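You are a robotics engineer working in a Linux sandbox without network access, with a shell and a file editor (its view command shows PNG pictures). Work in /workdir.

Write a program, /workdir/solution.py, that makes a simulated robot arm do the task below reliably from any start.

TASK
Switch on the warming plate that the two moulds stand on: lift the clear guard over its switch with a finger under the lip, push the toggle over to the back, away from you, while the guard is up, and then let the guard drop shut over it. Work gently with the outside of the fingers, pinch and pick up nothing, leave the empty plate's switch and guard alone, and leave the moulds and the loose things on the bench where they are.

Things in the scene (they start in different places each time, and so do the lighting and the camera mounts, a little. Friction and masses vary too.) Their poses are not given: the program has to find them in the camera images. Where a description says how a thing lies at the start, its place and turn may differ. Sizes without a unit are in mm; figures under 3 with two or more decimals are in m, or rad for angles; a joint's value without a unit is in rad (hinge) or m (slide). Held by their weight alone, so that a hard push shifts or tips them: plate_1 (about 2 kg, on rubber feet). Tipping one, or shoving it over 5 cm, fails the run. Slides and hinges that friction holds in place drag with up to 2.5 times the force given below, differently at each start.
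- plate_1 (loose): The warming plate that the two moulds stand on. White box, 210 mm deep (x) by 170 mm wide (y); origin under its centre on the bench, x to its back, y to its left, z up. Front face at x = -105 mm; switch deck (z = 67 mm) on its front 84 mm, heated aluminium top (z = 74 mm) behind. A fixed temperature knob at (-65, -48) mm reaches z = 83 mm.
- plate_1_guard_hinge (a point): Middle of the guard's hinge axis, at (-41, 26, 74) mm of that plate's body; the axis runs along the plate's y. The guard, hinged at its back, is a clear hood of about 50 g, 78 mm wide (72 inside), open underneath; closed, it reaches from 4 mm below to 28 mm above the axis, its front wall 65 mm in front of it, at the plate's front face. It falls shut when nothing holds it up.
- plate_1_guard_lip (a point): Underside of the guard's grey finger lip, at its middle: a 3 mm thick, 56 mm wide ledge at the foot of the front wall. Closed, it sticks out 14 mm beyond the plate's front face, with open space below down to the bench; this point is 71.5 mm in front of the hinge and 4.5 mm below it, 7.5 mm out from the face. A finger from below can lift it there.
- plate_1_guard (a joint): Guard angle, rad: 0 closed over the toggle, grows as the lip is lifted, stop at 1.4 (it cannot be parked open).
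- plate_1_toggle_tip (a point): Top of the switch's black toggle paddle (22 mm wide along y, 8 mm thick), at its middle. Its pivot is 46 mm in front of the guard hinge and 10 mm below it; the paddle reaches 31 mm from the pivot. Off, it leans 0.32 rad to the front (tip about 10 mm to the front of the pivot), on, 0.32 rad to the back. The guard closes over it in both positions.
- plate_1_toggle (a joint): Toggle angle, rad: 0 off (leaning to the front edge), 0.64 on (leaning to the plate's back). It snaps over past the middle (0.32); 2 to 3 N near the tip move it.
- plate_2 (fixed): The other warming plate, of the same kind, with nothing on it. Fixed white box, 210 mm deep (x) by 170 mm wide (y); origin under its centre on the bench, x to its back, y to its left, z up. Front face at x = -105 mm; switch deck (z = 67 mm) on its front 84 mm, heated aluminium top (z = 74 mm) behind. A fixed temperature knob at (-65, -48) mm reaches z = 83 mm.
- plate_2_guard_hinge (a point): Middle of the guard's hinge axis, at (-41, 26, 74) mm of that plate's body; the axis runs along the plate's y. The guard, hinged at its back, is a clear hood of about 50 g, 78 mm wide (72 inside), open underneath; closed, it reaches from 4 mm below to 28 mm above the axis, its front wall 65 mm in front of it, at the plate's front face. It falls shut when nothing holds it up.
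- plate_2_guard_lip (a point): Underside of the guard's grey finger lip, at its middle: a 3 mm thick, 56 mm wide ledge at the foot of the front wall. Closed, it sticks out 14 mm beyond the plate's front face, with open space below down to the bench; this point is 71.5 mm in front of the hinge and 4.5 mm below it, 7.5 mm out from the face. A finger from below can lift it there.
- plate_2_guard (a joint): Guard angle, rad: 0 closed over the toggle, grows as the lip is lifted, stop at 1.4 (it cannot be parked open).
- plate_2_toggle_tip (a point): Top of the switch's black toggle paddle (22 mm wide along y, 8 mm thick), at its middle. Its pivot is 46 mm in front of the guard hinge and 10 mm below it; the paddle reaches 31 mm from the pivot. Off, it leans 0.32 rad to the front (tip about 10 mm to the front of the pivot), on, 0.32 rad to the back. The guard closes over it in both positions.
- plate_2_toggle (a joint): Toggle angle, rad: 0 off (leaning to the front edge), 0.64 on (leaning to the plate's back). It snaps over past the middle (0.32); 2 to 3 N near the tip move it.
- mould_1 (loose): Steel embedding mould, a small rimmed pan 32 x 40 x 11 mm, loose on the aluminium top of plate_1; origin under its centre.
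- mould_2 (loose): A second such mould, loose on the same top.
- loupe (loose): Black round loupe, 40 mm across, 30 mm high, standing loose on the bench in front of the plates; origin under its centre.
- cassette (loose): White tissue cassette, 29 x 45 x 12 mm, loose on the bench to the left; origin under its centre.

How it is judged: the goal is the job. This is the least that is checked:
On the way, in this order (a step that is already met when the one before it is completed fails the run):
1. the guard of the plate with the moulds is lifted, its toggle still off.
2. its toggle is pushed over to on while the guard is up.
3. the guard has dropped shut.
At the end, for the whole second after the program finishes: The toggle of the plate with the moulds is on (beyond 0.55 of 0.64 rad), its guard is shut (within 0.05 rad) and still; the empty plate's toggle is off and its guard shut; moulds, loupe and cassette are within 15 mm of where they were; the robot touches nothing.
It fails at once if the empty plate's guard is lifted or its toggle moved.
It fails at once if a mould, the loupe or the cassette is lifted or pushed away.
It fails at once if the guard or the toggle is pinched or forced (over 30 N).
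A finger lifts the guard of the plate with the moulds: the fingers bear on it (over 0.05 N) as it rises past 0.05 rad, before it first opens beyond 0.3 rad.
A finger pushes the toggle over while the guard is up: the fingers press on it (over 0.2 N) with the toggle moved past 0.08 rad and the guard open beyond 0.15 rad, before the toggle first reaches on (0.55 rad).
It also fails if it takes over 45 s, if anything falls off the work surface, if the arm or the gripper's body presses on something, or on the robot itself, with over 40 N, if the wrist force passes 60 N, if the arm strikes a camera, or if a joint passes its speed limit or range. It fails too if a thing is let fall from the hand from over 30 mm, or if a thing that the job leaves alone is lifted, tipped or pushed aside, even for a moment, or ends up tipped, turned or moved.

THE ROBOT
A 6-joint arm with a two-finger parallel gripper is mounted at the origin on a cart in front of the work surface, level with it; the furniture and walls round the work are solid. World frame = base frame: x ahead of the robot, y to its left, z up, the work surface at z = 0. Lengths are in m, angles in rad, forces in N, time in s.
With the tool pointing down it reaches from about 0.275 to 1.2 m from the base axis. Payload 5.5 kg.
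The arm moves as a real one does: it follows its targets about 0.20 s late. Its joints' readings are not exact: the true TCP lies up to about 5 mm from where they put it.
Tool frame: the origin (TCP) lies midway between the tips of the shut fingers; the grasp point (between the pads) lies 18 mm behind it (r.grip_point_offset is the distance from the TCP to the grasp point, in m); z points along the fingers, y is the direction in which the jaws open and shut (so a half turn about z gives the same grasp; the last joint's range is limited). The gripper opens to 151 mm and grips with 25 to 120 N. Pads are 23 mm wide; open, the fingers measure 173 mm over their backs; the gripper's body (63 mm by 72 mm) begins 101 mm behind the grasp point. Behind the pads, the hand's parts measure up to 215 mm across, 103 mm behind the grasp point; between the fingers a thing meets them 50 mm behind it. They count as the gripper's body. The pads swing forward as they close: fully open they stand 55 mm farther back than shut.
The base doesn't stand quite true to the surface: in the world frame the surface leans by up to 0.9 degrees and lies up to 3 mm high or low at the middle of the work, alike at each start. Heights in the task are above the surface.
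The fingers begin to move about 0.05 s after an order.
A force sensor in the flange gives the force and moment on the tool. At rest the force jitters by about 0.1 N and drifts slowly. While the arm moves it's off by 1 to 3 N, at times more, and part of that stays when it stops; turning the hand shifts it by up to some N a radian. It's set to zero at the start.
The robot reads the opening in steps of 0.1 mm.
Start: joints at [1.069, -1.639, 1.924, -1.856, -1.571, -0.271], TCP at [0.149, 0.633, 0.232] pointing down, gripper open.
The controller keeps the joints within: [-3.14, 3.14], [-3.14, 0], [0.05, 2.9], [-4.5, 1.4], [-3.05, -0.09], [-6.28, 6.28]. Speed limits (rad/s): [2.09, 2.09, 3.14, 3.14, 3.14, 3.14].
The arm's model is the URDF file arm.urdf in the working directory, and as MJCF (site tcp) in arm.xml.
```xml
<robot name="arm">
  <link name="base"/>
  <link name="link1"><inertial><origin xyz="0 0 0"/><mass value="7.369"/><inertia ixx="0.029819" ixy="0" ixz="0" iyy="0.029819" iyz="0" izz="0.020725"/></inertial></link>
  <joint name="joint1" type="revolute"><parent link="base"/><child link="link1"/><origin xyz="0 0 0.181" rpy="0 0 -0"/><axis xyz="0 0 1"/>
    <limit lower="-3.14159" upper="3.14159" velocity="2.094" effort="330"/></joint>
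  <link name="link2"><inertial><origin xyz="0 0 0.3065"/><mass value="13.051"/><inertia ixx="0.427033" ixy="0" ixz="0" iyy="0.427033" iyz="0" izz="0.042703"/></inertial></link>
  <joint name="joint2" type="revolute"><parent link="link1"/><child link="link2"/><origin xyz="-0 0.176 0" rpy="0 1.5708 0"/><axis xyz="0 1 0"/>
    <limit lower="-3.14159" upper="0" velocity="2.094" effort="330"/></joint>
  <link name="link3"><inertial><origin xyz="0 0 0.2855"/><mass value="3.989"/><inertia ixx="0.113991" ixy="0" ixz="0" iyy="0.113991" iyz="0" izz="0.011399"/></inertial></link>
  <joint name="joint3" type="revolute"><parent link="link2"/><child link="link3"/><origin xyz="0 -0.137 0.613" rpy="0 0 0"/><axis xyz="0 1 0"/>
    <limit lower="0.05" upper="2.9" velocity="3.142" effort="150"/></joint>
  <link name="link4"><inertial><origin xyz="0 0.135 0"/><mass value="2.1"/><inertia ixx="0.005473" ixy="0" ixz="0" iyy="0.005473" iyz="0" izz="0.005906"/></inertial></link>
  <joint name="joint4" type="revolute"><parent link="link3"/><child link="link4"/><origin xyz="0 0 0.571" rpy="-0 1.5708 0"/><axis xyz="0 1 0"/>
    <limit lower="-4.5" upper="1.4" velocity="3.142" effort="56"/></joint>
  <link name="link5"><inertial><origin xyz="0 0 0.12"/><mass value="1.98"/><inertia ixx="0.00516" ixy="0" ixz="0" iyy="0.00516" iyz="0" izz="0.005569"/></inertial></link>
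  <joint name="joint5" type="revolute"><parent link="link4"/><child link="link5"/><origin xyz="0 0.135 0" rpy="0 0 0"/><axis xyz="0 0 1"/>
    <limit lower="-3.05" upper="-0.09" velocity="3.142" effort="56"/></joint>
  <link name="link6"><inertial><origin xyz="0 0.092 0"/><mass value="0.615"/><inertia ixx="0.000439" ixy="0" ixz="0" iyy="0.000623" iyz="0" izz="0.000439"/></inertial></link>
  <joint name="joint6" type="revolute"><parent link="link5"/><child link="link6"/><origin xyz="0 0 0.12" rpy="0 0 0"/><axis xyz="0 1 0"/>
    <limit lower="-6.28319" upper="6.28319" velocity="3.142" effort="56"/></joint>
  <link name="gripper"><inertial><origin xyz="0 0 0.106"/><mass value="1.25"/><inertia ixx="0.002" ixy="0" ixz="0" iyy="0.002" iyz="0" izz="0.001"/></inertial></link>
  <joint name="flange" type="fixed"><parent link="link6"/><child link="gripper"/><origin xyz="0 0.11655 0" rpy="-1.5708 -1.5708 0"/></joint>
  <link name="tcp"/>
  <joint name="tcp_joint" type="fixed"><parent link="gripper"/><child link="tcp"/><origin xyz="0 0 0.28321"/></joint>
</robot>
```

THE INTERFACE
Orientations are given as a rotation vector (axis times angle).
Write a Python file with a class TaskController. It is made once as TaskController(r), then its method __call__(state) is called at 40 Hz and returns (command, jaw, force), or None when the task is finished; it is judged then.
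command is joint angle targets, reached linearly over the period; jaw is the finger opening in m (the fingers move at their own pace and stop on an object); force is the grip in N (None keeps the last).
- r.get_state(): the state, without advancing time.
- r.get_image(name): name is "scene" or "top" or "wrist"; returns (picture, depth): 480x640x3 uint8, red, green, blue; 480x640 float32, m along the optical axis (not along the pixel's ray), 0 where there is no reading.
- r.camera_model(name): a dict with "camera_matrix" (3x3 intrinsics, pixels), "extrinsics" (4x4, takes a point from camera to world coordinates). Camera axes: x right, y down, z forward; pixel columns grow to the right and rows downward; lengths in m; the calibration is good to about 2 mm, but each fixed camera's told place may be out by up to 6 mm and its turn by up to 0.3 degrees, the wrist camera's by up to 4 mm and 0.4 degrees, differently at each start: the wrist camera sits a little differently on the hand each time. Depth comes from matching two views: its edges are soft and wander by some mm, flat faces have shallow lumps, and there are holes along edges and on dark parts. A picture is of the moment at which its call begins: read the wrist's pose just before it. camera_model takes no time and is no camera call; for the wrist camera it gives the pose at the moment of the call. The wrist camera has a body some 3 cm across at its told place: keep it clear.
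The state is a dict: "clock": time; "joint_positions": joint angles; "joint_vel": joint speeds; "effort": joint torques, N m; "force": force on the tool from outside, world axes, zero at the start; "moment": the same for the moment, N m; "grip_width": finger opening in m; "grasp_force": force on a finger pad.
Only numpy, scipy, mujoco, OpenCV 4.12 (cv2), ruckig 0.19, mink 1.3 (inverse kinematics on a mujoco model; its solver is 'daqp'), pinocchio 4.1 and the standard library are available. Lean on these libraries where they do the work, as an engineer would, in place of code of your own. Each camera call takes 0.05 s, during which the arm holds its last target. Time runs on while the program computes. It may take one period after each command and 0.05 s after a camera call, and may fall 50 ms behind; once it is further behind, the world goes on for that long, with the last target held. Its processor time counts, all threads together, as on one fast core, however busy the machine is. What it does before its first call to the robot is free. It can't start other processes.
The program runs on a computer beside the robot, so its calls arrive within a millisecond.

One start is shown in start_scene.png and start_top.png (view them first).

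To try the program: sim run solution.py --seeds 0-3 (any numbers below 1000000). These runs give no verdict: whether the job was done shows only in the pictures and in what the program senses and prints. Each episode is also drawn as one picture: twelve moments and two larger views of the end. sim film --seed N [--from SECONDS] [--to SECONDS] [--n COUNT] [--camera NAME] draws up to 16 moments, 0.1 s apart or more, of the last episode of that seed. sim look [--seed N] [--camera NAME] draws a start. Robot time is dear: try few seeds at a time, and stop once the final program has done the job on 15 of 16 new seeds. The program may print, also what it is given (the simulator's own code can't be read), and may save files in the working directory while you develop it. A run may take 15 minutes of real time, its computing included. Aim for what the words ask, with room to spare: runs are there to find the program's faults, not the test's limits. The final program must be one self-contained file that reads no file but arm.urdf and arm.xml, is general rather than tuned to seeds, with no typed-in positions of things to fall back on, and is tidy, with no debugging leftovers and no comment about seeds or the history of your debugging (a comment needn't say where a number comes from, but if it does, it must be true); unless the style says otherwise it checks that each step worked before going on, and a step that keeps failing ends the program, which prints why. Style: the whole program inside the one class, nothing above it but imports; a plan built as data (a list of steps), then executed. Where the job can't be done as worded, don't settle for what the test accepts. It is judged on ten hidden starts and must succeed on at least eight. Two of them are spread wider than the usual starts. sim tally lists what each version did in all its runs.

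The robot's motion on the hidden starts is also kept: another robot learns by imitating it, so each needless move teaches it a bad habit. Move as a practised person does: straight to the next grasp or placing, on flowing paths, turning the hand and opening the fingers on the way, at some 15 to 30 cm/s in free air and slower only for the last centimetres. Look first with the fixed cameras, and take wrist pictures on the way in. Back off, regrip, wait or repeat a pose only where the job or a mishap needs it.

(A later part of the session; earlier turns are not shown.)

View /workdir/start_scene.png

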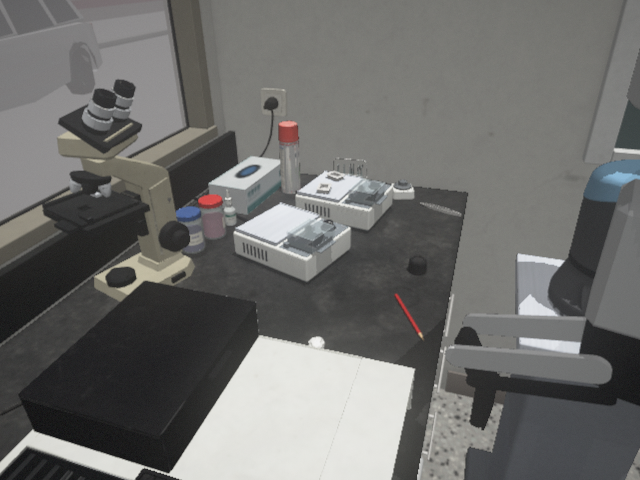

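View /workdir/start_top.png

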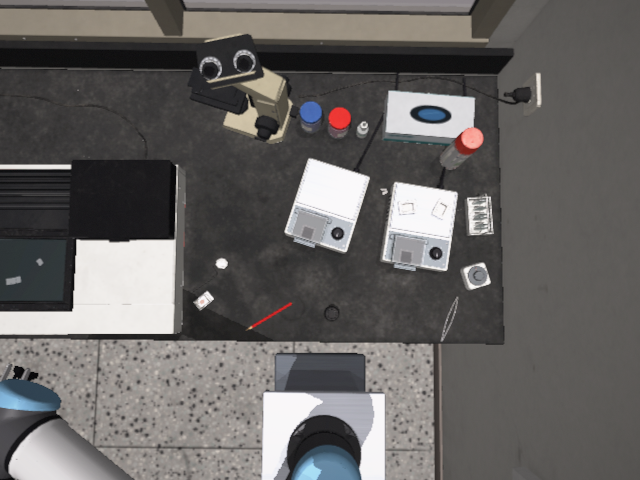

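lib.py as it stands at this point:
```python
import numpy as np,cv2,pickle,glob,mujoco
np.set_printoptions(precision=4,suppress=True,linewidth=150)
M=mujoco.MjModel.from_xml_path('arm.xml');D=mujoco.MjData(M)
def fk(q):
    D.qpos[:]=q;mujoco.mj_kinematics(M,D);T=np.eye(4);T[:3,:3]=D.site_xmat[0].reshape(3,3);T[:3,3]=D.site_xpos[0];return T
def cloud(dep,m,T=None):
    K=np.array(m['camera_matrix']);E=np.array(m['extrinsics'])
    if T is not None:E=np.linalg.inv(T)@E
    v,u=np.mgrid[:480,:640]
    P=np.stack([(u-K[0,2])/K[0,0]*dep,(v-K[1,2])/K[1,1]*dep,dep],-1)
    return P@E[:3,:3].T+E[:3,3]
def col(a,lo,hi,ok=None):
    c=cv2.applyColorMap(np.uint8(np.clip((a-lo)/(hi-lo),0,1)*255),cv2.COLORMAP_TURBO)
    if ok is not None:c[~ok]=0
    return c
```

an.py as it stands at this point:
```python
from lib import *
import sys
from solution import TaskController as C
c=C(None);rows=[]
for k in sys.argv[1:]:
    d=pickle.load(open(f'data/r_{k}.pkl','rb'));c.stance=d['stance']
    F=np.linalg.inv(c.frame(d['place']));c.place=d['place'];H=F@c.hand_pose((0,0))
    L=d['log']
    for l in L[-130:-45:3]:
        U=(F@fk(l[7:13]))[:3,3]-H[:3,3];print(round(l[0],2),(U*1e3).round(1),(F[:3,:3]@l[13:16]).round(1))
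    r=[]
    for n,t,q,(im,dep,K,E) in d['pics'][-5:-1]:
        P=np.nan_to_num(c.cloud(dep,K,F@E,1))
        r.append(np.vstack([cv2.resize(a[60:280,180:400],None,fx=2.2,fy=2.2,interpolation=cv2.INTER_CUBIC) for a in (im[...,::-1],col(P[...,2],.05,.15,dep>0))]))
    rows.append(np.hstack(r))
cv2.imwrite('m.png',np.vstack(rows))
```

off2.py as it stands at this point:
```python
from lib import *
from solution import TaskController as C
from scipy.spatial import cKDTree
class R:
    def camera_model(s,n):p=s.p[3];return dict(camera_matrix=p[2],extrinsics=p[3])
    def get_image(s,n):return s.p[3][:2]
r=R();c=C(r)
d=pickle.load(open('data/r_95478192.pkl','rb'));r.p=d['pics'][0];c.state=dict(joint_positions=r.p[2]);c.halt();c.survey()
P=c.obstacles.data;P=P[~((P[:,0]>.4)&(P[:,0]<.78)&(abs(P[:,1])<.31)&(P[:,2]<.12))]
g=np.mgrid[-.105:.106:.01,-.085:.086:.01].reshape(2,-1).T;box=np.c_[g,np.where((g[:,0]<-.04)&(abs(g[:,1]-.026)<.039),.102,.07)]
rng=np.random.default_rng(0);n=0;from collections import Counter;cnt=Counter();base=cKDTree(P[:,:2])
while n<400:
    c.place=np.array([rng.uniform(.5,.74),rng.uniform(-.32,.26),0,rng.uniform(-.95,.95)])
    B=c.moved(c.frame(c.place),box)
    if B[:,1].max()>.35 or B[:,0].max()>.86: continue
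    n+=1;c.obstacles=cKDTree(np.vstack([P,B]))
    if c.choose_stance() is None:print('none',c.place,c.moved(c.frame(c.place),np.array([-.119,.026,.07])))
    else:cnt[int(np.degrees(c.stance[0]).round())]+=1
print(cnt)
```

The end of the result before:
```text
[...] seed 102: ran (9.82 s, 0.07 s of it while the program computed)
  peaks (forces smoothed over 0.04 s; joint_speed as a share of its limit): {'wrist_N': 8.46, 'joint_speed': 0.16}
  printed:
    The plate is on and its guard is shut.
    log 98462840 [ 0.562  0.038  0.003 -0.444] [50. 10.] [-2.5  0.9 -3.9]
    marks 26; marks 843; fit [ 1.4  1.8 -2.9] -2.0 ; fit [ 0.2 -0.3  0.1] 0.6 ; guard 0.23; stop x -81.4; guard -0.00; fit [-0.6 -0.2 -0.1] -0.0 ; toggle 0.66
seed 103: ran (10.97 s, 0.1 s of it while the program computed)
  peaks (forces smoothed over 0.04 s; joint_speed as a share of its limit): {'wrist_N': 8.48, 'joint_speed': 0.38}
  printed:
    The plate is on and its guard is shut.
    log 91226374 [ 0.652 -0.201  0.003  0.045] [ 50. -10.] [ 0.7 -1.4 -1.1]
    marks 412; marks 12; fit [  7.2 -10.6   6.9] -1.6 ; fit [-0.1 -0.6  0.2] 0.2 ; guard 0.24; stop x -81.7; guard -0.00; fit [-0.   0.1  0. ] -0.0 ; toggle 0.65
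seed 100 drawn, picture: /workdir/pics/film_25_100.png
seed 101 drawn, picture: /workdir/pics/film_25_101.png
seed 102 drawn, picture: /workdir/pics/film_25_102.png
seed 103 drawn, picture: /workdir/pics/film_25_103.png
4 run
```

```bash
cd /workdir; sed -n 1,215p solution.py; awk 'length>115' solution.py; python - <<'E'
from lib import *
for k in ['88461101','94431230']:
    L=pickle.load(open(f'data/r_{k}.pkl','rb'))['log'];P=np.array([fk(q)[:3,3] for q in L[:,7:13]])
    v=np.linalg.norm(np.diff(P,axis=0),axis=1)/np.diff(L[:,0]);print((v[::4]*100).round(0).astype(int));print(P[::16,2].round(3))
E
```

View /workdir/pics/film_25_102.png

```text
from itertools import chain

import cv2
import mink
import mujoco
import numpy as np
from scipy.ndimage import gaussian_filter1d
from scipy.spatial import cKDTree
from scipy.spatial.transform import Rotation


class TaskController:
    """Switches on the warming plate that carries the moulds.

    The shut fingers slope down towards the plate like one finger. Their tip slips under the
    guard's lip, rises, and pushes the toggle over while the guard rides on their upper side.
    Drawing them back lowers the guard until it drops shut.

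    A "place" is a plate's (x, y, z, yaw) in the world. A "spot" is the (x, z), in the plate's
    frame, of the fingertip's leading upper corner. The "stance" is the fingers' (pitch, slant):
    how steeply they point down, and how far from the side they come.
    """

    DT = 0.025
    GRIP = 25.0
    ATTEMPTS = 3
    SMOOTHING_TICKS = 16
    FREE_FORCE, WORK_FORCE = 25.0, 12.0      # a larger change of force stops the move
    STOP_FORCE = 3.0                         # the rise in force that marks the toggle's stop

    # The plate, in its own frame.
    HALF_DEPTH, HALF_WIDTH = 0.105, 0.085
    DECK_Z, DECK_BACK, TOP_Z = 0.067, -0.021, 0.074
    SWITCH_Y = 0.026
    HINGE_X, HINGE_Z = -0.041, 0.074
    GUARD_FRONT, GUARD_TOP, GUARD_HALF = -0.106, 0.102, 0.039
    LIP_FRONT, LIP_Z = -0.119, 0.0695
    PADDLE_LENGTH, TOGGLE_ON = 0.031, 0.64
    PADDLE_EDGE_X, PADDLE_EDGE_Z = -0.075, 0.093   # the back edge of the paddle's top, when it is on

    # Spots of the fingertip.
    LIFT_X, LIP_GAP = -0.1105, 0.005         # it rises here, after passing this far under the lip
    # The lift keeps to the lip's arc: sliding in under a low guard would wedge it on its hinge.
    LIFT_ARC = ((-0.1105, 0.074), (-0.109, 0.087), (-0.1058, 0.097))
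    PUSH_START = (-0.102, 0.0875)
    PUSH_OVER = (-0.0855, 0.0885)            # past the toggle's middle
    PUSH_END = (-0.079, 0.0885)              # a little beyond its stop, which ends the push
    RELEASE = (-0.123, 0.088)                # just outside the lip's arc
    CLEAR, HOVER, CLOSE = 0.07, 0.055, 0.025  # distances up the slope from the spot under the lip
    OVERHEAD = ((-0.17, 0.24), (-0.17, 0.32), (-0.07, 0.42))   # the swing bends towards one of these

    # The shut hand, in the tool frame.
    TIP_HALF_X, TIP_HALF_Y = 0.0115, 0.009
    LINK_X, LINK_Y, LINK_END_Z = 0.0207, 0.024, -0.1593   # the two grey links the camera sees
    WRIST_BACK, SHOULDER_OFFSET = 0.4, 0.174

    # Rough hulls for clearance: body, two ends in its frame, radius.
    ARM_HULL = (("link1", (0, 0, -0.13), (0, 0, 0.03), 0.08),
                ("link2", (0, -0.13, 0), (0, 0.03, 0), 0.08),
                ("link2", (0, 0, 0), (0, 0, 0.60), 0.06))
    HAND_HULL = (("link4", (0, -0.02, 0), (0, 0.12, 0), 0.05),
                 ("link5", (0, 0, -0.08), (0, 0, 0.08), 0.046),
                 ("link5", (0, -0.01, 0.12), (0, 0.07, 0.12), 0.046),
                 ("gripper", (0, 0, 0), (0, 0, 0.14), 0.045),
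                 ("gripper", (0.05, 0.02, 0.06), (0.081, 0.02, 0.06), 0.03))
    LEAST_ROOM, AMPLE_ROOM = 0.01, 0.045

    def __init__(self, r):
        self.r = r
        cv2.setNumThreads(1)
        self.model = mujoco.MjModel.from_xml_path("arm.xml")
        self.arm = mink.Configuration(self.model)
        self.tcp_task = mink.FrameTask("tcp", "site", position_cost=1.0, orientation_cost=0.3)
        window = np.hanning(self.SMOOTHING_TICKS + 2)[1:-1]
        self.window = window / window.sum()
        self.state = self.targets = self.readings = None
        self.place = self.stance = self.obstacles = self.camera_shift = None
        self.script = self.run()

    def __call__(self, state):
        self.state = state
        command = next(self.script, None)
        return None if command is None else (command, 0.0, self.GRIP)

    # ---- The plan and its execution ----

    def make_plan(self, swing):
        """A step follows joint "targets" or "legs" of (spot, speed), waits for "settle" seconds,
        and ends early once "until" holds. Its "check" names any fault."""
        return [
            dict(name="swing to the switch", targets=swing, limit=self.FREE_FORCE, check=self.check_plate),
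            dict(name="close in", legs=[(self.under_lip(self.CLOSE), 0.08)], check=self.check_plate),
            dict(name="lift the guard", check=self.check_guard_up,
                 legs=[(spot, 0.05) for spot in (self.under_lip(), self.under_lip(), *self.LIFT_ARC)]),
            dict(name="push the toggle", settle=0.5, until=self.at_stop, check=self.check_pushed,
                 legs=[(self.PUSH_START, 0.035), (self.PUSH_OVER, 0.028), (self.PUSH_END, 0.0065)]),
            dict(name="let the guard drop", settle=0.5, check=self.check_result,
                 legs=[(self.RELEASE, 0.06), (self.under_lip(self.CLEAR), 0.12)]),
        ]

    def run(self):
        self.halt()
        for _ in range(self.ATTEMPTS):
            fault = self.survey()
            if not fault:
                break
        swing = None if fault else self.choose_stance()
        if swing is None:
            print("Stopped:", fault or "there is no room to reach the switch")
            return
        plan = self.make_plan(swing)
        fault = yield from self.execute(plan[:1])
        for _ in range(0 if fault else self.ATTEMPTS):
            fault = yield from self.execute(plan[1:])
            if fault:
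                print("Backing out:", fault)
                fault = (yield from self.execute([self.back_out()])) and fault
            if not fault:
                break
        print(f"Stopped: {fault}" if fault else "The plate is on and its guard is shut.")

    def back_out(self):
        """The step that draws the fingers clear from wherever a fault left them."""
        self.halt()
        x, _, z = self.fingertip(self.targets[-1])
        return dict(name="back out", settle=0.6, check=self.check_result,
                    legs=[((min(x, self.RELEASE[0]), z), 0.05), (self.under_lip(self.CLEAR), 0.1)])

    def execute(self, steps):
        """Runs the steps until one fails, and returns that fault."""
        for step in steps:
            self.readings = [self.state]
            targets = step["targets"] if "targets" in step else self.stroke(step["legs"])
            fault = yield from self.follow(step, chain(targets, self.hold(step.get("settle", 0))))
            if not fault and step["check"]():
                fault = (yield from self.follow(step, self.hold(0.6))) or step["check"]()   # again, at rest
            if fault:
                return f"{step['name']}: {fault}"
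        return None

    def follow(self, step, targets):
        """Yields a moving average of the targets, so that one step flows into the next."""
        for q in targets:
            if q is None:
                return "the spot is out of reach"
            self.targets = np.vstack([self.targets[1:], q])
            yield self.window @ self.targets
            self.readings.append(self.state)
            change = np.subtract(self.state["force"], self.readings[0]["force"])
            if np.linalg.norm(change) > step.get("limit", self.WORK_FORCE):
                self.halt()
                yield self.targets[-1]
                return "the hand is blocked"
            if "until" in step and step["until"]():
                self.halt()
                break
        return None

    def hold(self, seconds):
        for _ in range(round(seconds / self.DT)):
            yield self.targets[-1]

    def halt(self):
        self.targets = np.tile(self.state["joint_positions"], (self.SMOOTHING_TICKS, 1))

    # ---- Checks: each returns a fault, or None ----

    def check_plate(self):
        if self.state["grip_width"] > 0.003:
            return "the fingers are not shut"
        return self.fit_plate(self.wrist_view()[-1])

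    def check_guard_up(self):
        return None if self.guard_angle(self.wrist_view()[-1]) > 0.1 else "the guard did not rise"

    def check_pushed(self):
        return None if self.at_stop() else "the toggle's stop was not felt"

    def check_result(self):
        picture, K, pose, points = self.wrist_view()
        if not abs(self.guard_angle(points)) < 0.04:
            return "the guard is not shut"
        fault = self.fit_plate(points)
        if not fault and self.toggle_angle(picture, K, pose) < self.TOGGLE_ON - 0.06:
            return "the toggle is not on"
        return fault

    def at_stop(self):
        """Past its middle the toggle hardly resists; at its stop the force rises again."""
        if self.fingertip(self.state["joint_positions"])[0] < self.PUSH_OVER[0] or len(self.readings) < 2:
            return False
        resistance = -np.array([s["force"] for s in self.readings[-20:]]) @ self.frame(self.place)[:3, 0]
        return resistance[-2:].mean() - np.percentile(resistance, 25) > self.STOP_FORCE

    # ---- The top camera ----

    def survey(self):
        """Finds the plate with the moulds and the things to keep clear of; returns any fault."""
        picture, depth, K, pose = self.look("top")
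        height, bench = self.height_image(depth, K, pose)
        plates = self.find_plates(height, bench, K, pose)
        if len(plates) < 2:
            return "the top camera does not show two plates"
        marks = [self.mould_marks(picture, height, K, pose, place) for place in plates]
        if max(marks) < 1.5 * min(marks):
            return "it is unclear which plate the moulds stand on"
        self.place = plates[int(np.argmax(marks))]
        points = self.cloud(cv2.medianBlur(depth, 5), K, pose, 4).reshape(-1, 3)
        robot = (points[:, 0] < 0.28) & (points[:, 1] > -0.25)
        self.obstacles = cKDTree(points[~robot & (points[:, 2] > 0.02)])
        return None

    def height_image(self, depth, K, pose):
        """Each pixel's height above the bench, and the bench plane: z = bench . (x, y, 1)."""
        points = self.cloud(depth, K, pose, 1)
[ 0  0  2  9 19 24 26 27 28 28 28 28 28 28 28 28 28 28 28 28 28 28 28 28 28 28 28 28 28 28 28 28 27 26 24 22 19 17 15 14 10  8  8  7  6  6  7  6  6
  5  5  4  3  1  3  4  5  5  5  5  4  4  2  1  2  2  2  3  3  3  3  2  1  1  1  1  1  1  1  0  0  1  3  5  5  6  6  6  7  8 10 10  7  3]
[0.232 0.232 0.233 0.232 0.229 0.224 0.215 0.201 0.181 0.153 0.115 0.083 0.066 0.052 0.061 0.083 0.089 0.085 0.086 0.086 0.085 0.085 0.086 0.098]
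[ 0  0  2  9 18 24 26 27 28 27 28 28 28 28 28 28 28 28 28 28 28 27 26 24 22 20 17 16 14 12  8  8  7  7  6  6  7  6  6  5  5  4  2  2  4  4  5  5  5
  4  4  3  2  2  3  2  2  3  3  3  2  2  1  1  1  1  1  1  0  0  1  3  5  5  6  6  6  7  9 10  9  6  3]
[0.232 0.23  0.222 0.213 0.203 0.189 0.167 0.136 0.101 0.076 0.059 0.056 0.074 0.091 0.087 0.087 0.087 0.087 0.087 0.086 0.096]
```

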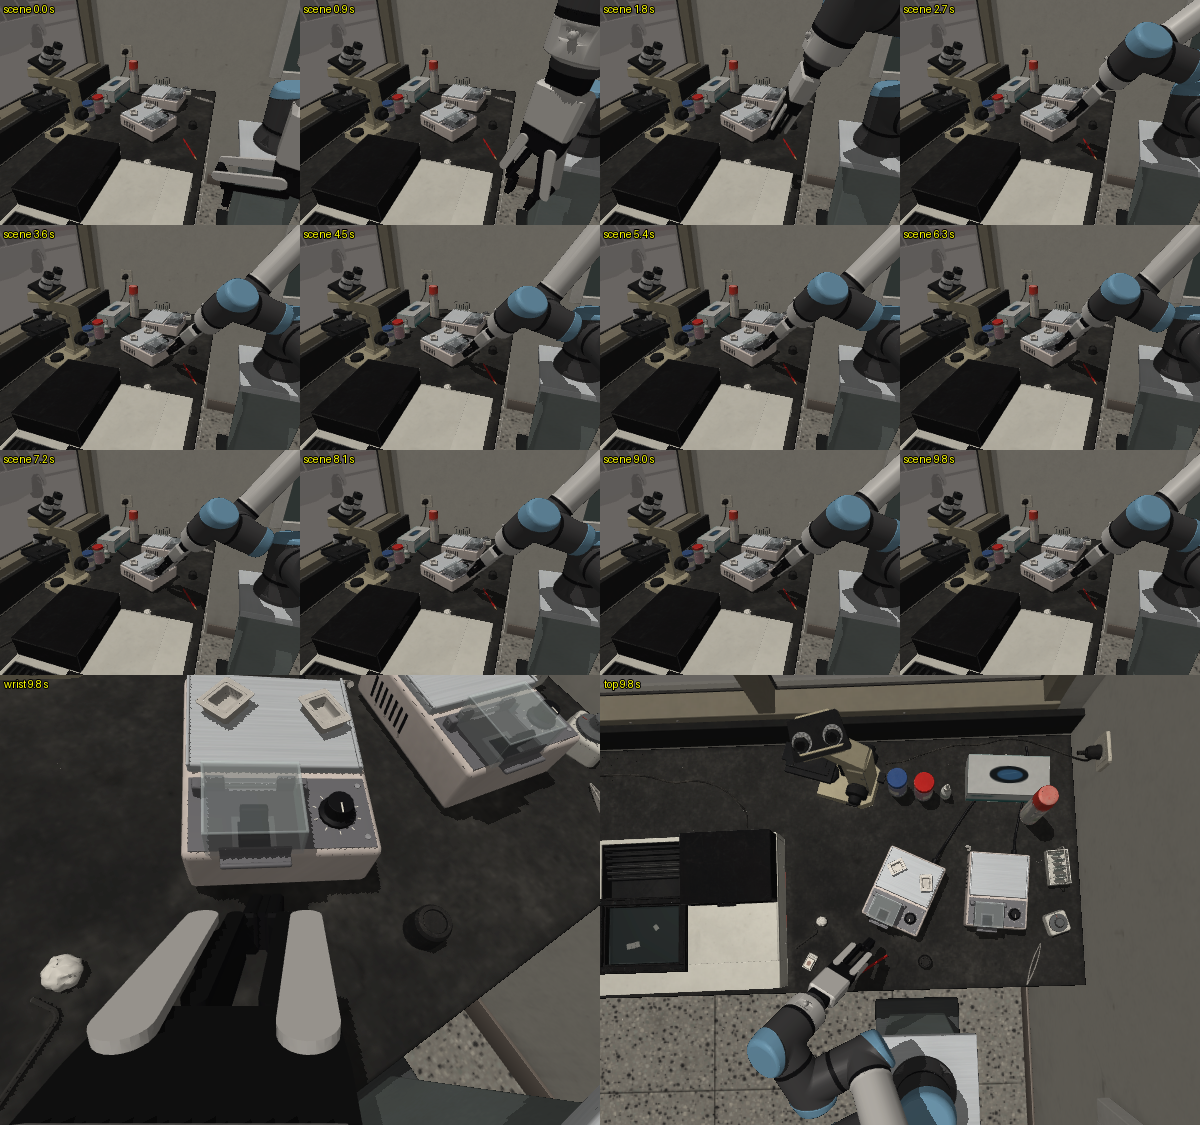

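```bash
cd /workdir; python - <<'E'
s=open('solution.py').read()
def rep(a,b):
    global s
    assert s.count(a)==1,a
    s=s.replace(a,b)
i=s.index("    def at_stop(");j=s.index("    # ---- The top camera");blk=s[i:j];s=s[:i]+s[j:]
rep("    # ---- Checks:",blk+"    # ---- Checks:")
rep("""    def halt(self):
""","""    def halt(self):
        \"\"\"Drops the motion still in the average, so that the arm stays where it is.\"\"\"
""")
rep("""        fault = yield from self.execute(plan[:1])
        for _ in range(0 if fault else self.ATTEMPTS):
            fault = yield from self.execute(plan[1:])
            if fault:
                print("Backing out:", fault)
                fault = (yield from self.execute([self.back_out()])) and fault
            if not fault:
                break
        print(f"Stopped: {fault}" if fault else "The plate is on and its guard is shut.")
""","""        fault = (yield from self.execute(plan[:1])) or (yield from self.persist(plan[1:]))
        print(f"Stopped: {fault}" if fault else "The plate is on and its guard is shut.")

    def persist(self, steps):
        \"\"\"Runs the steps; after a fault it backs out and, unless the job is done, starts over.\"\"\"
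        for _ in range(self.ATTEMPTS):
            fault = yield from self.execute(steps)
            if not fault:
                return None
            print("Backing out:", fault)
            unfinished = yield from self.execute([self.back_out()])
            if not unfinished:
                return None
        return fault
""")
rep("(points[:, 1] > -0.25)\n","(points[:, 1] > -0.25)   # short of the bench, but not the wall\n")
open('solution.py','w').write(s)
E
cat > off4.py <<'E'
exec(open('off2.py').read().split('while n<400')[0])
o=[];fore=(("link3",(0,0,0),(0,0,.57),.05),("link3",(0,0,0),(0,.14,0),.06))
while n<300:
    c.place=np.array([rng.uniform(.5,.74),rng.uniform(-.32,.26),0,rng.uniform(-.95,.95)])
    B=c.moved(c.frame(c.place),box)
    if B[:,1].max()>.35 or B[:,0].max()>.86: continue
    n+=1;c.obstacles=cKDTree(np.vstack([P,B]));sw=c.choose_stance()
    if sw is None: continue
    m=[]
    for q in list(sw[::6])+c.reach([c.under_lip(),c.PUSH_END]):
        c.fk(q);a=c.balls(fore);h=c.balls(c.HAND_HULL[3:]);A=np.vstack([a,c.balls(c.HAND_HULL+c.ARM_HULL)]);U=np.vstack([a,c.balls(c.ARM_HULL)])
        m.append([(np.linalg.norm(a[:,None,:3]-h[:,:3],axis=2)-a[:,None,3]-h[:,3]).min(),(np.linalg.norm(A[:,:3]-[.27,.874,.57],axis=1)-A[:,3]).min(),(U[:,1]-U[:,3]).min()+.48,c.room(q)])
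    o.append(np.min(m,0))
print(np.percentile(o,[0,5,50],axis=0))
E
python off4.py; sim run solution.py --seeds 200-205
```

```text
[[0.0502 0.1845 0.0838 0.0153]
 [0.0631 0.1885 0.1443 0.0458]
 [0.1208 0.1895 0.3071 0.063 ]]
seed 200: ran (10.06 s, 0.11 s of it while the program computed)
  peaks (forces smoothed over 0.04 s; joint_speed as a share of its limit): {'wrist_N': 8.2, 'joint_speed': 0.17}
  printed:
    The plate is on and its guard is shut.
seed 201: ran (9.64 s, 0.12 s of it while the program computed)
  peaks (forces smoothed over 0.04 s; joint_speed as a share of its limit): {'wrist_N': 6.41, 'joint_speed': 0.19}
  printed:
    The plate is on and its guard is shut.
seed 202: ran (10.35 s, 0.12 s of it while the program computed)
  peaks (forces smoothed over 0.04 s; joint_speed as a share of its limit): {'wrist_N': 7.49, 'joint_speed': 0.15}
  printed:
    The plate is on and its guard is shut.
seed 203: ran (9.53 s, 0.11 s of it while the program computed)
  peaks (forces smoothed over 0.04 s; joint_speed as a share of its limit): {'wrist_N': 9.21, 'joint_speed': 0.19}
  printed:
    The plate is on and its guard is shut.
seed 204: ran (9.92 s, 0.12 s of it while the program computed)
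  peaks (forces smoothed over 0.04 s; joint_speed as a share of its limit): {'wrist_N': 7.61, 'joint_speed': 0.18}
  printed:
    The plate is on and its guard is shut.
seed 205: ran (10.41 s, 0.13 s of it while the program computed)
  peaks (forces smoothed over 0.04 s; joint_speed as a share of its limit): {'wrist_N': 6.75, 'joint_speed': 0.15}
  printed:
    The plate is on and its guard is shut.
seed 200 drawn, picture: /workdir/pics/film_31_200.png
seed 201 drawn, picture: /workdir/pics/film_31_201.png
seed 202 drawn, picture: /workdir/pics/film_31_202.png
seed 203 drawn, picture: /workdir/pics/film_31_203.png
seed 204 drawn, picture: /workdir/pics/film_31_204.png
seed 205 drawn, picture: /workdir/pics/film_31_205.png
6 run
```

```bash
cd /workdir; sim run solution.py --seeds 206-210 | grep -v drawn; sim run solution.py --seeds 211-215 | grep -v drawn
python - <<'E'
import cv2,glob,numpy as np
t=[]
for s in range(200,216):
    a=cv2.imread(glob.glob(f'pics/film_*_{s}.png')[0])
    w=cv2.resize(a[675:935,130:450],(256,208));p=cv2.resize(a[790:1000,770:1090],(317,208))
    x=np.hstack([w,p]);cv2.putText(x,str(s),(2,200),0,.6,(0,255,255),2);t.append(x)
for n in (0,1):
    cv2.imwrite(f'e{n}.png',cv2.resize(np.vstack([np.hstack(t[n*8+i:n*8+i+2]) for i in range(0,8,2)]),None,fx=1.6,fy=1.6,interpolation=cv2.INTER_CUBIC))
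E
```

View /workdir/e0.png

View /workdir/e1.png

```text
seed 206: ran (9.73 s, 0.21 s of it while the program computed)
  peaks (forces smoothed over 0.04 s; joint_speed as a share of its limit): {'wrist_N': 9.1, 'joint_speed': 0.17}
  printed:
    The plate is on and its guard is shut.
seed 207: ran (9.52 s, 0.12 s of it while the program computed)
  peaks (forces smoothed over 0.04 s; joint_speed as a share of its limit): {'wrist_N': 10.14, 'joint_speed': 0.21}
  printed:
    The plate is on and its guard is shut.
seed 208: ran (9.85 s, 0.23 s of it while the program computed)
  peaks (forces smoothed over 0.04 s; joint_speed as a share of its limit): {'wrist_N': 7.12, 'joint_speed': 0.2}
  printed:
    The plate is on and its guard is shut.
seed 209: ran (10.65 s, 0.05 s of it while the program computed)
  peaks (forces smoothed over 0.04 s; joint_speed as a share of its limit): {'wrist_N': 6.31, 'joint_speed': 0.53}
  printed:
    The plate is on and its guard is shut.
seed 210: ran (10.8 s, 0.1 s of it while the program computed)
  peaks (forces smoothed over 0.04 s; joint_speed as a share of its limit): {'wrist_N': 8.49, 'joint_speed': 0.4}
  printed:
    The plate is on and its guard is shut.
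5 run
seed 211: ran (9.38 s, 0.11 s of it while the program computed)
  peaks (forces smoothed over 0.04 s; joint_speed as a share of its limit): {'wrist_N': 9.15, 'joint_speed': 0.21}
  printed:
    The plate is on and its guard is shut.
seed 212: ran (11.37 s, 0.1 s of it while the program computed)
  peaks (forces smoothed over 0.04 s; joint_speed as a share of its limit): {'wrist_N': 9.18, 'joint_speed': 0.32}
  printed:
    The plate is on and its guard is shut.
seed 213: ran (10.02 s, 0.12 s of it while the program computed)
  peaks (forces smoothed over 0.04 s; joint_speed as a share of its limit): {'wrist_N': 7.49, 'joint_speed': 0.17}
  printed:
    The plate is on and its guard is shut.
seed 214: ran (9.99 s, 0.09 s of it while the program computed)
  peaks (forces smoothed over 0.04 s; joint_speed as a share of its limit): {'wrist_N': 6.8, 'joint_speed': 0.18}
  printed:
    The plate is on and its guard is shut.
seed 215: ran (10.4 s, 0.07 s of it while the program computed)
  peaks (forces smoothed over 0.04 s; joint_speed as a share of its limit): {'wrist_N': 6.91, 'joint_speed': 0.53}
  printed:
    The plate is on and its guard is shut.
5 run
```

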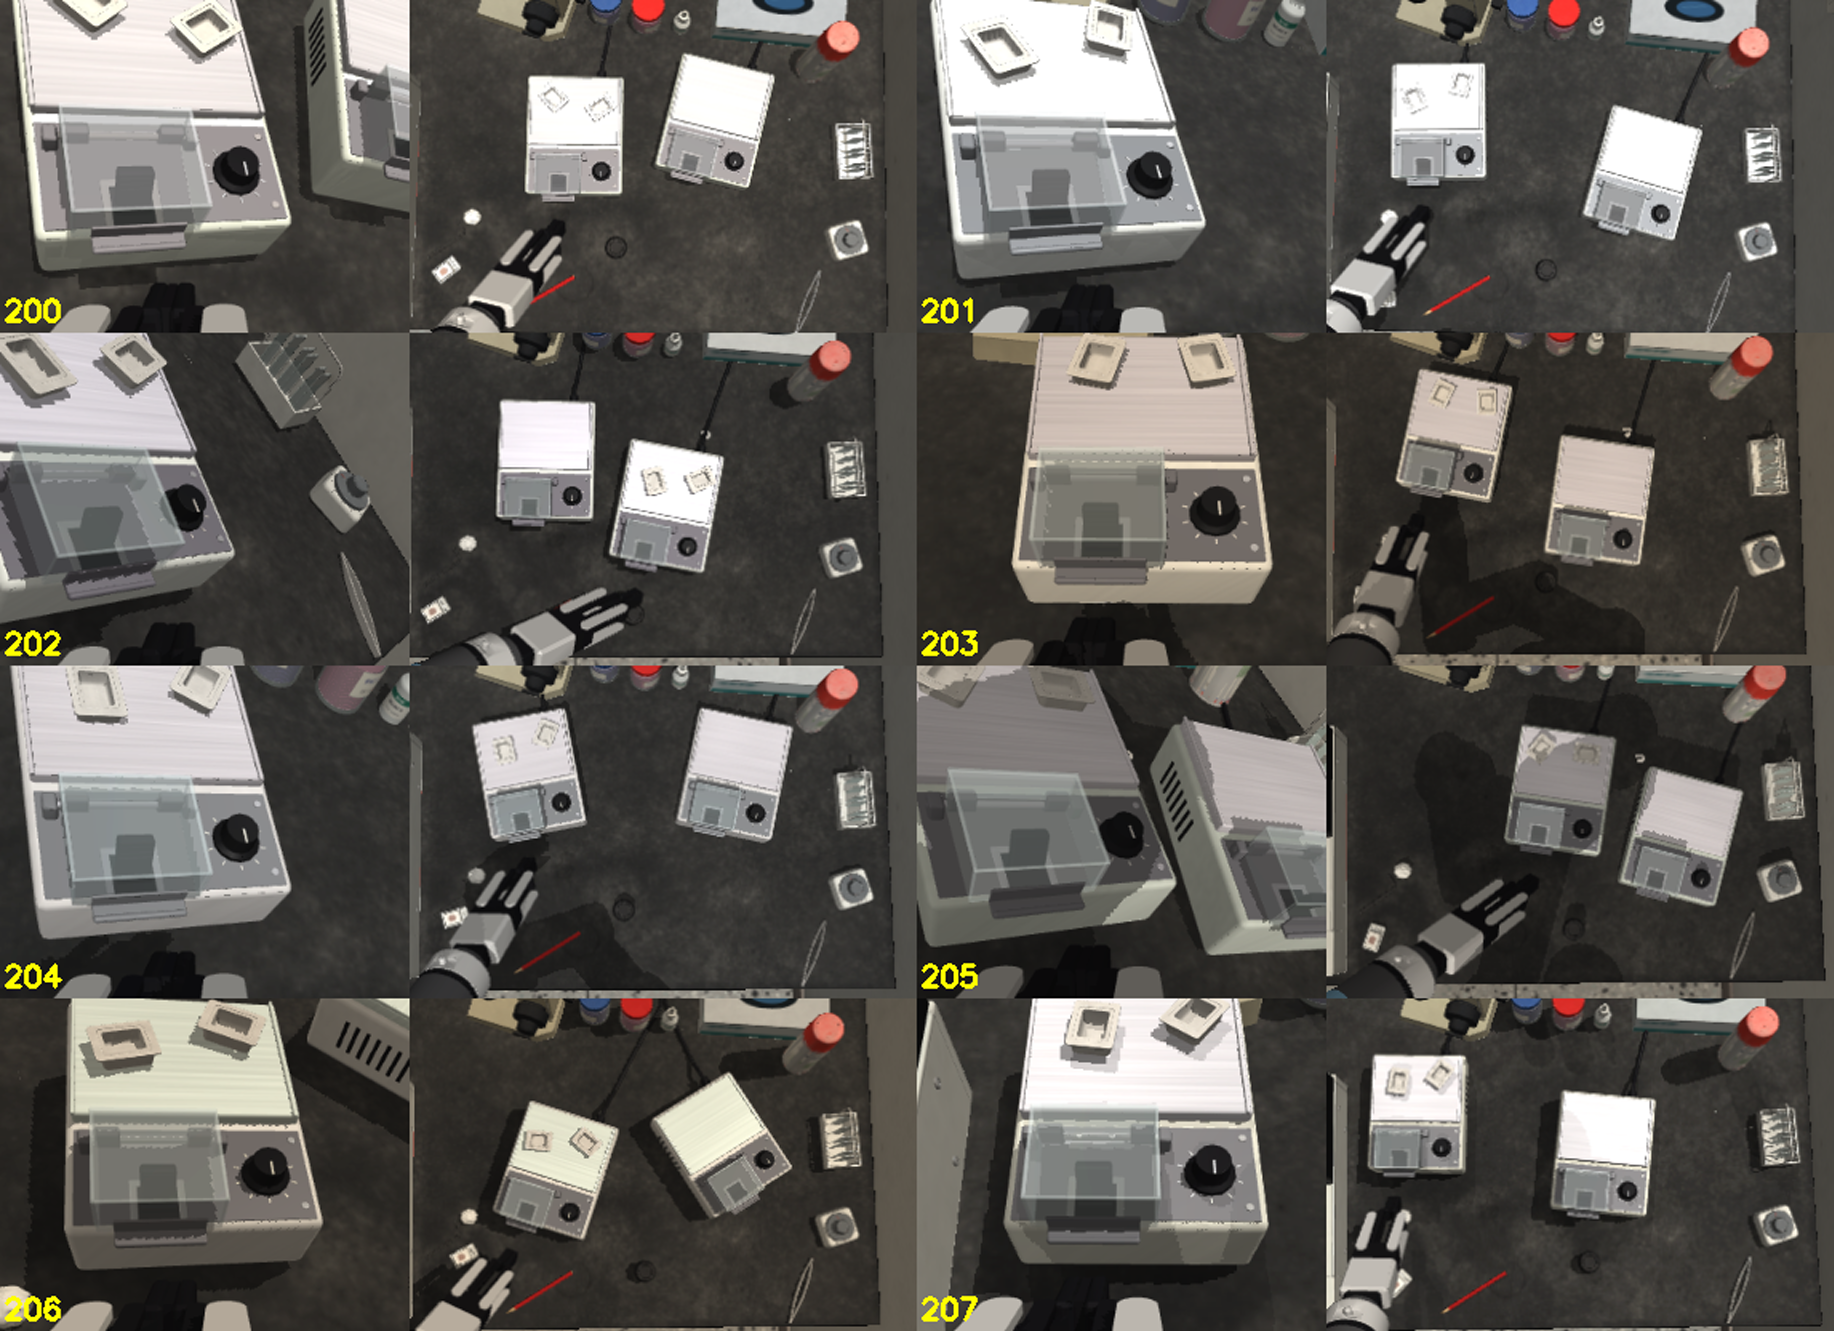

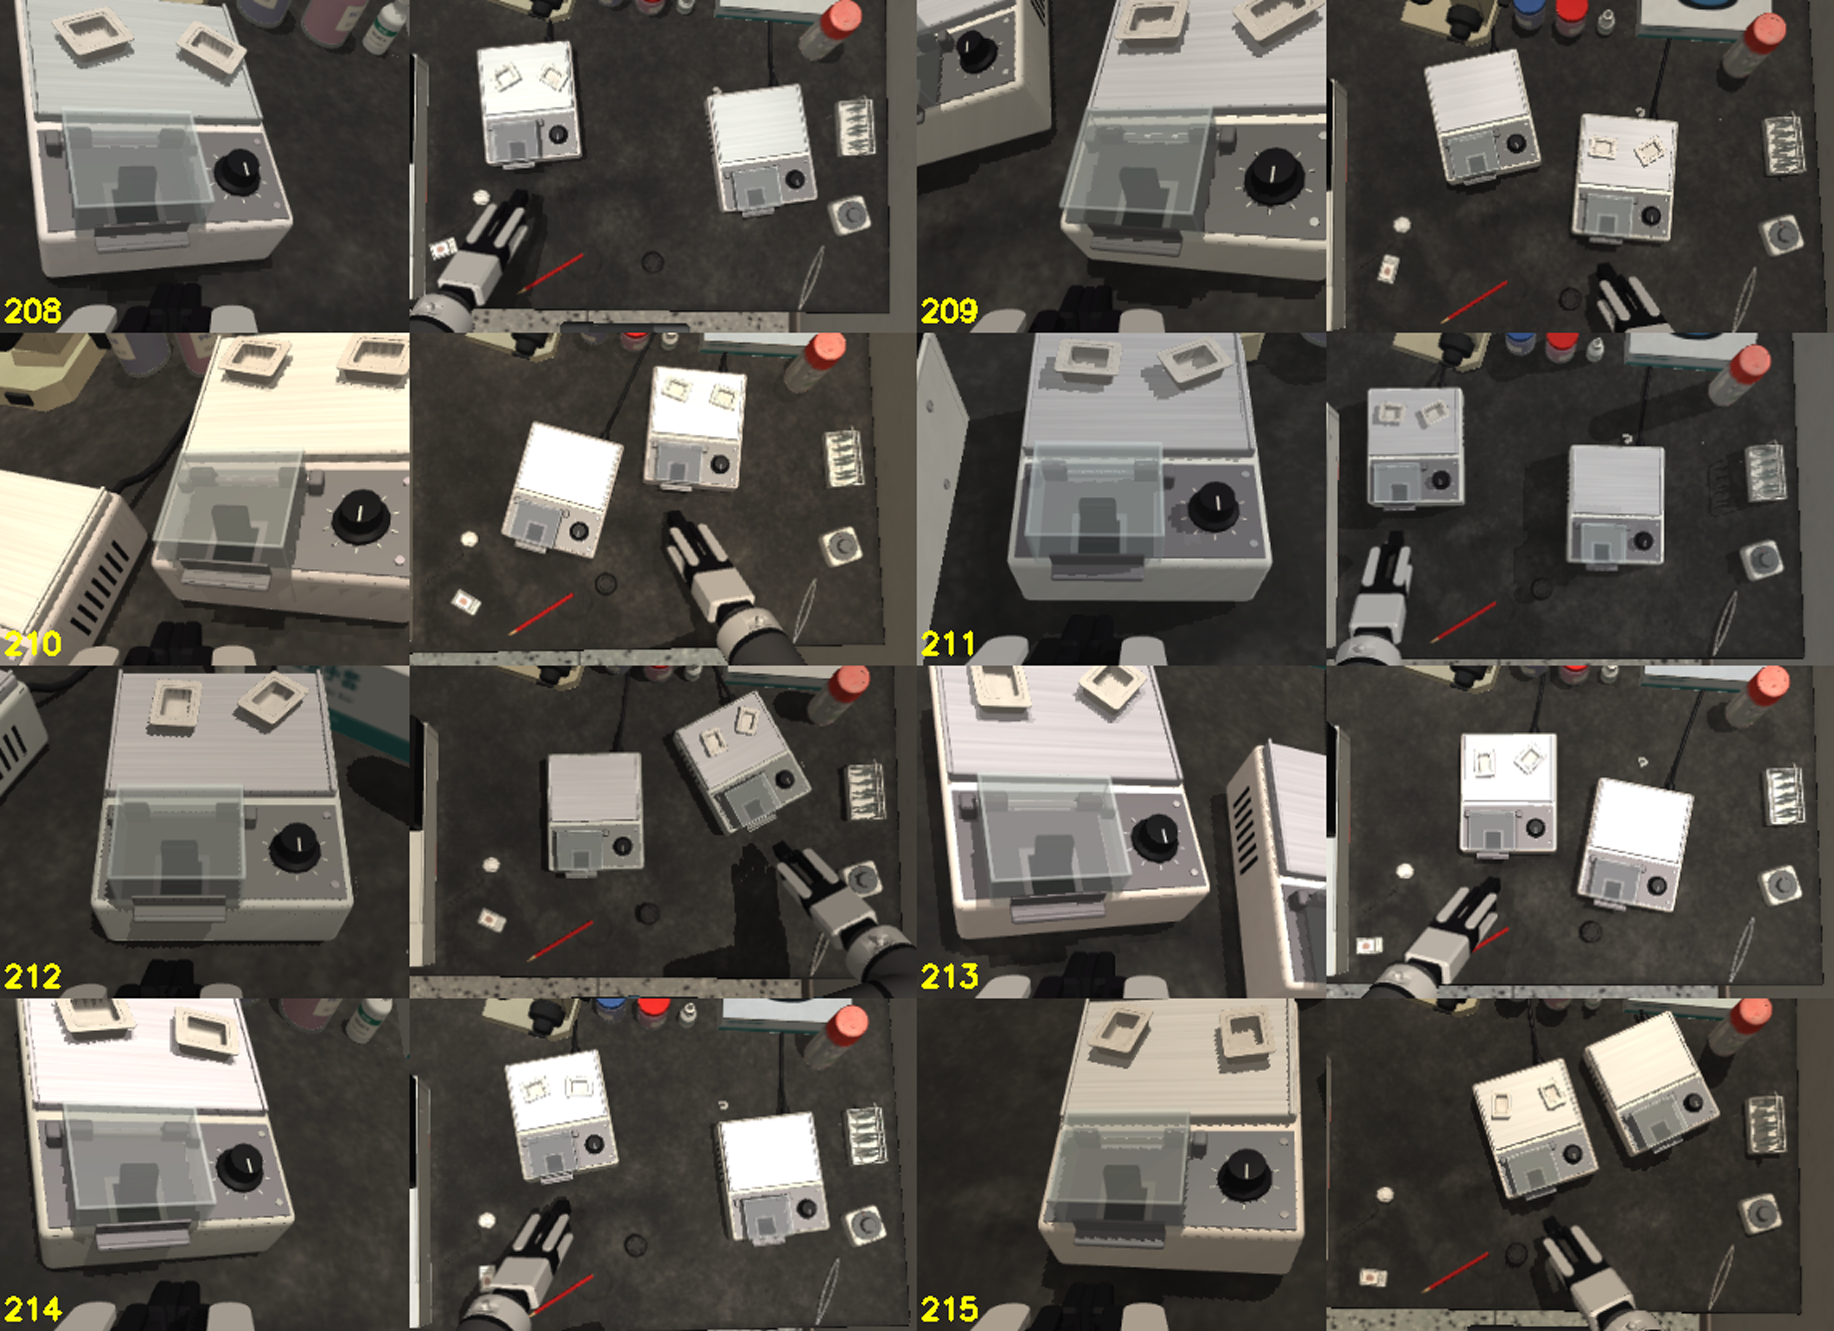

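```bash
cd /workdir; python - <<'E'
import subprocess,cv2,glob,numpy as np
o=[]
for s in (202,215):
    p=subprocess.run(f'sim film --seed {s} --from 0 --to 10 --n 6 --camera top'.split(),capture_output=True,text=True).stdout.split()[-1]
    o.append(cv2.imread(p));print(o[-1].shape)
cv2.imwrite('m.png',np.uint8(255*(np.vstack(o)/255.)**.6))
E
sim tally solution.py; mkdir -p dev && mv dev*.py off*.py an.py sh.py v.py kin.py lib.py grab.py probe.py proto.py wrap.txt e?.png data dev/; ls; grep -n "print\|seed" solution.py
```

View /workdir/m.png

```text
(600, 1200, 3)
(600, 1200, 3)
version 1, grab.py: 4 runs, on seeds 0-3; peak wrist force 0 N, highest fall 0 mm, largest shift of a thing to be left alone 0 mm
version 2, probe.py: 3 runs, on seeds 0-2; peak wrist force 2 N, highest fall 0 mm, largest shift of a thing to be left alone 0 mm
version 3, dev.py: 2 runs, on seeds 0-1; peak wrist force 4 N, highest fall 0 mm, largest shift of a thing to be left alone 0 mm
version 4, dev.py: 4 runs, on seeds 2-5; peak wrist force 8 N, highest fall 0 mm, largest shift of a thing to be left alone 0 mm
version 5, dev.py: 1 runs, on seeds 5; peak wrist force 4 N, highest fall 0 mm, largest shift of a thing to be left alone 0 mm
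version 6, devA.py: 1 runs, on seeds 3; peak wrist force 4 N, highest fall 0 mm, largest shift of a thing to be left alone 0 mm
version 7, devB.py: 2 runs, on seeds 0-1; peak wrist force 0 N, highest fall 0 mm, largest shift of a thing to be left alone 0 mm
version 8, dev.py: 2 runs, on seeds 3-4; peak wrist force 10 N, highest fall 0 mm, largest shift of a thing to be left alone 0 mm
version 9, devF.py: 1 runs, on seeds 2; peak wrist force 7 N, highest fall 0 mm, largest shift of a thing to be left alone 0 mm
version 10, devB.py: 1 runs, on seeds 3; peak wrist force 6 N, highest fall 0 mm, largest shift of a thing to be left alone 0 mm
version 11, dev.py: 4 runs, on seeds 100-103; peak wrist force 9 N, highest fall 0 mm, largest shift of a thing to be left alone 0 mm
version 12, solution.py as it stands: 16 runs, on seeds 200-215; peak wrist force 10 N, highest fall 0 mm, largest shift of a thing to be left alone 0 mm
arm.urdf
arm.xml
dev
m.png
pics
solution.py
start_scene.png
start_top.png
109:            print("Stopped:", fault or "there is no room to reach the switch")
113:        print(f"Stopped: {fault}" if fault else "The plate is on and its guard is shut.")
121:            print("Backing out:", fault)
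```

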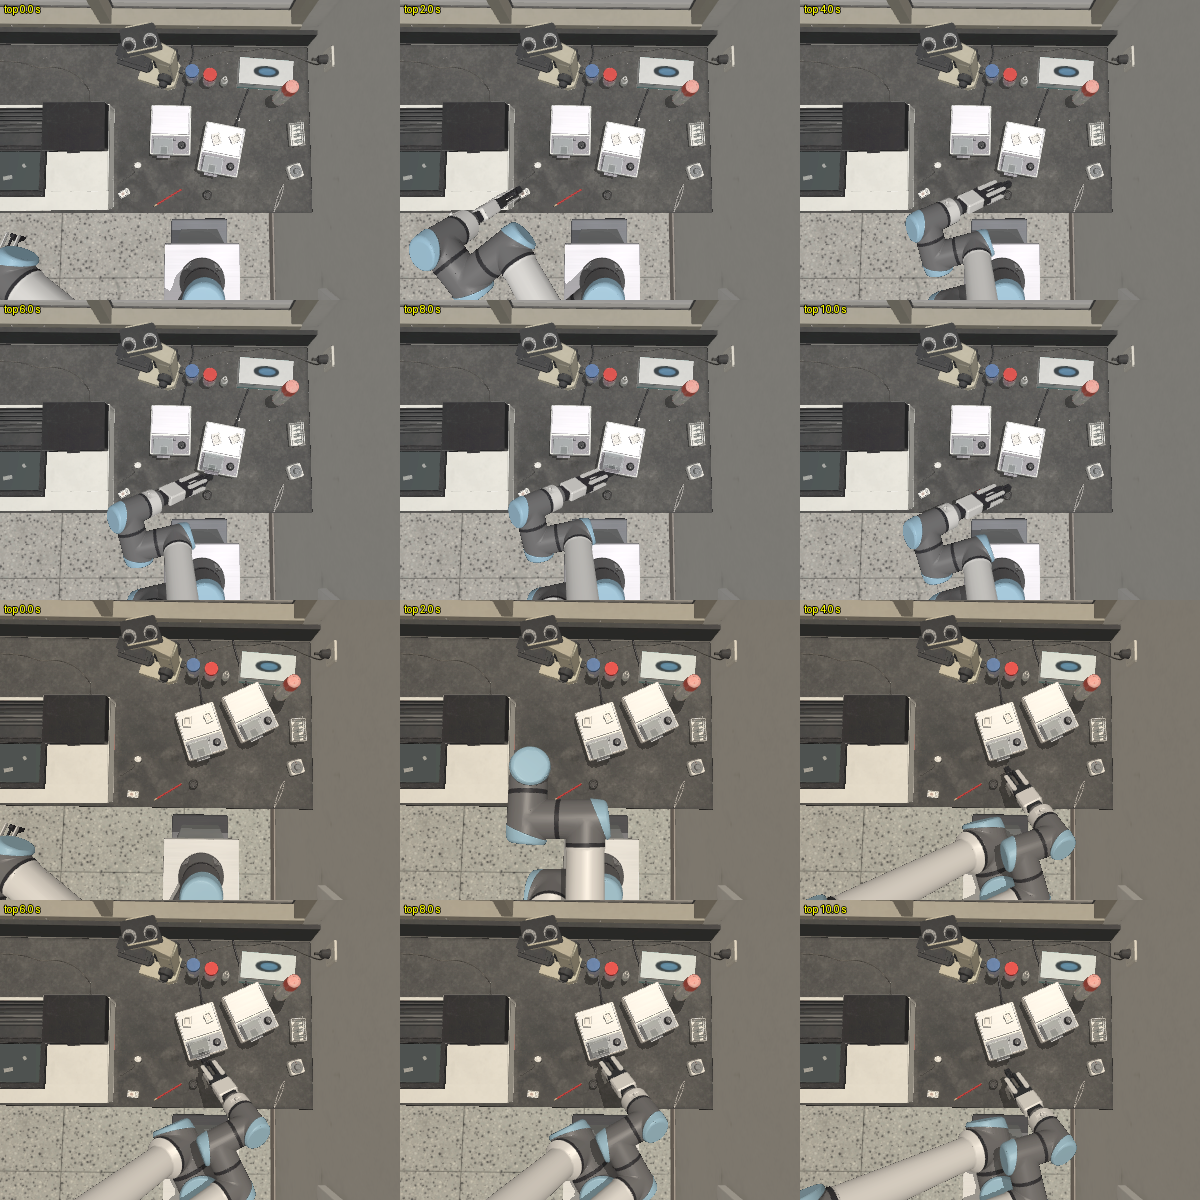

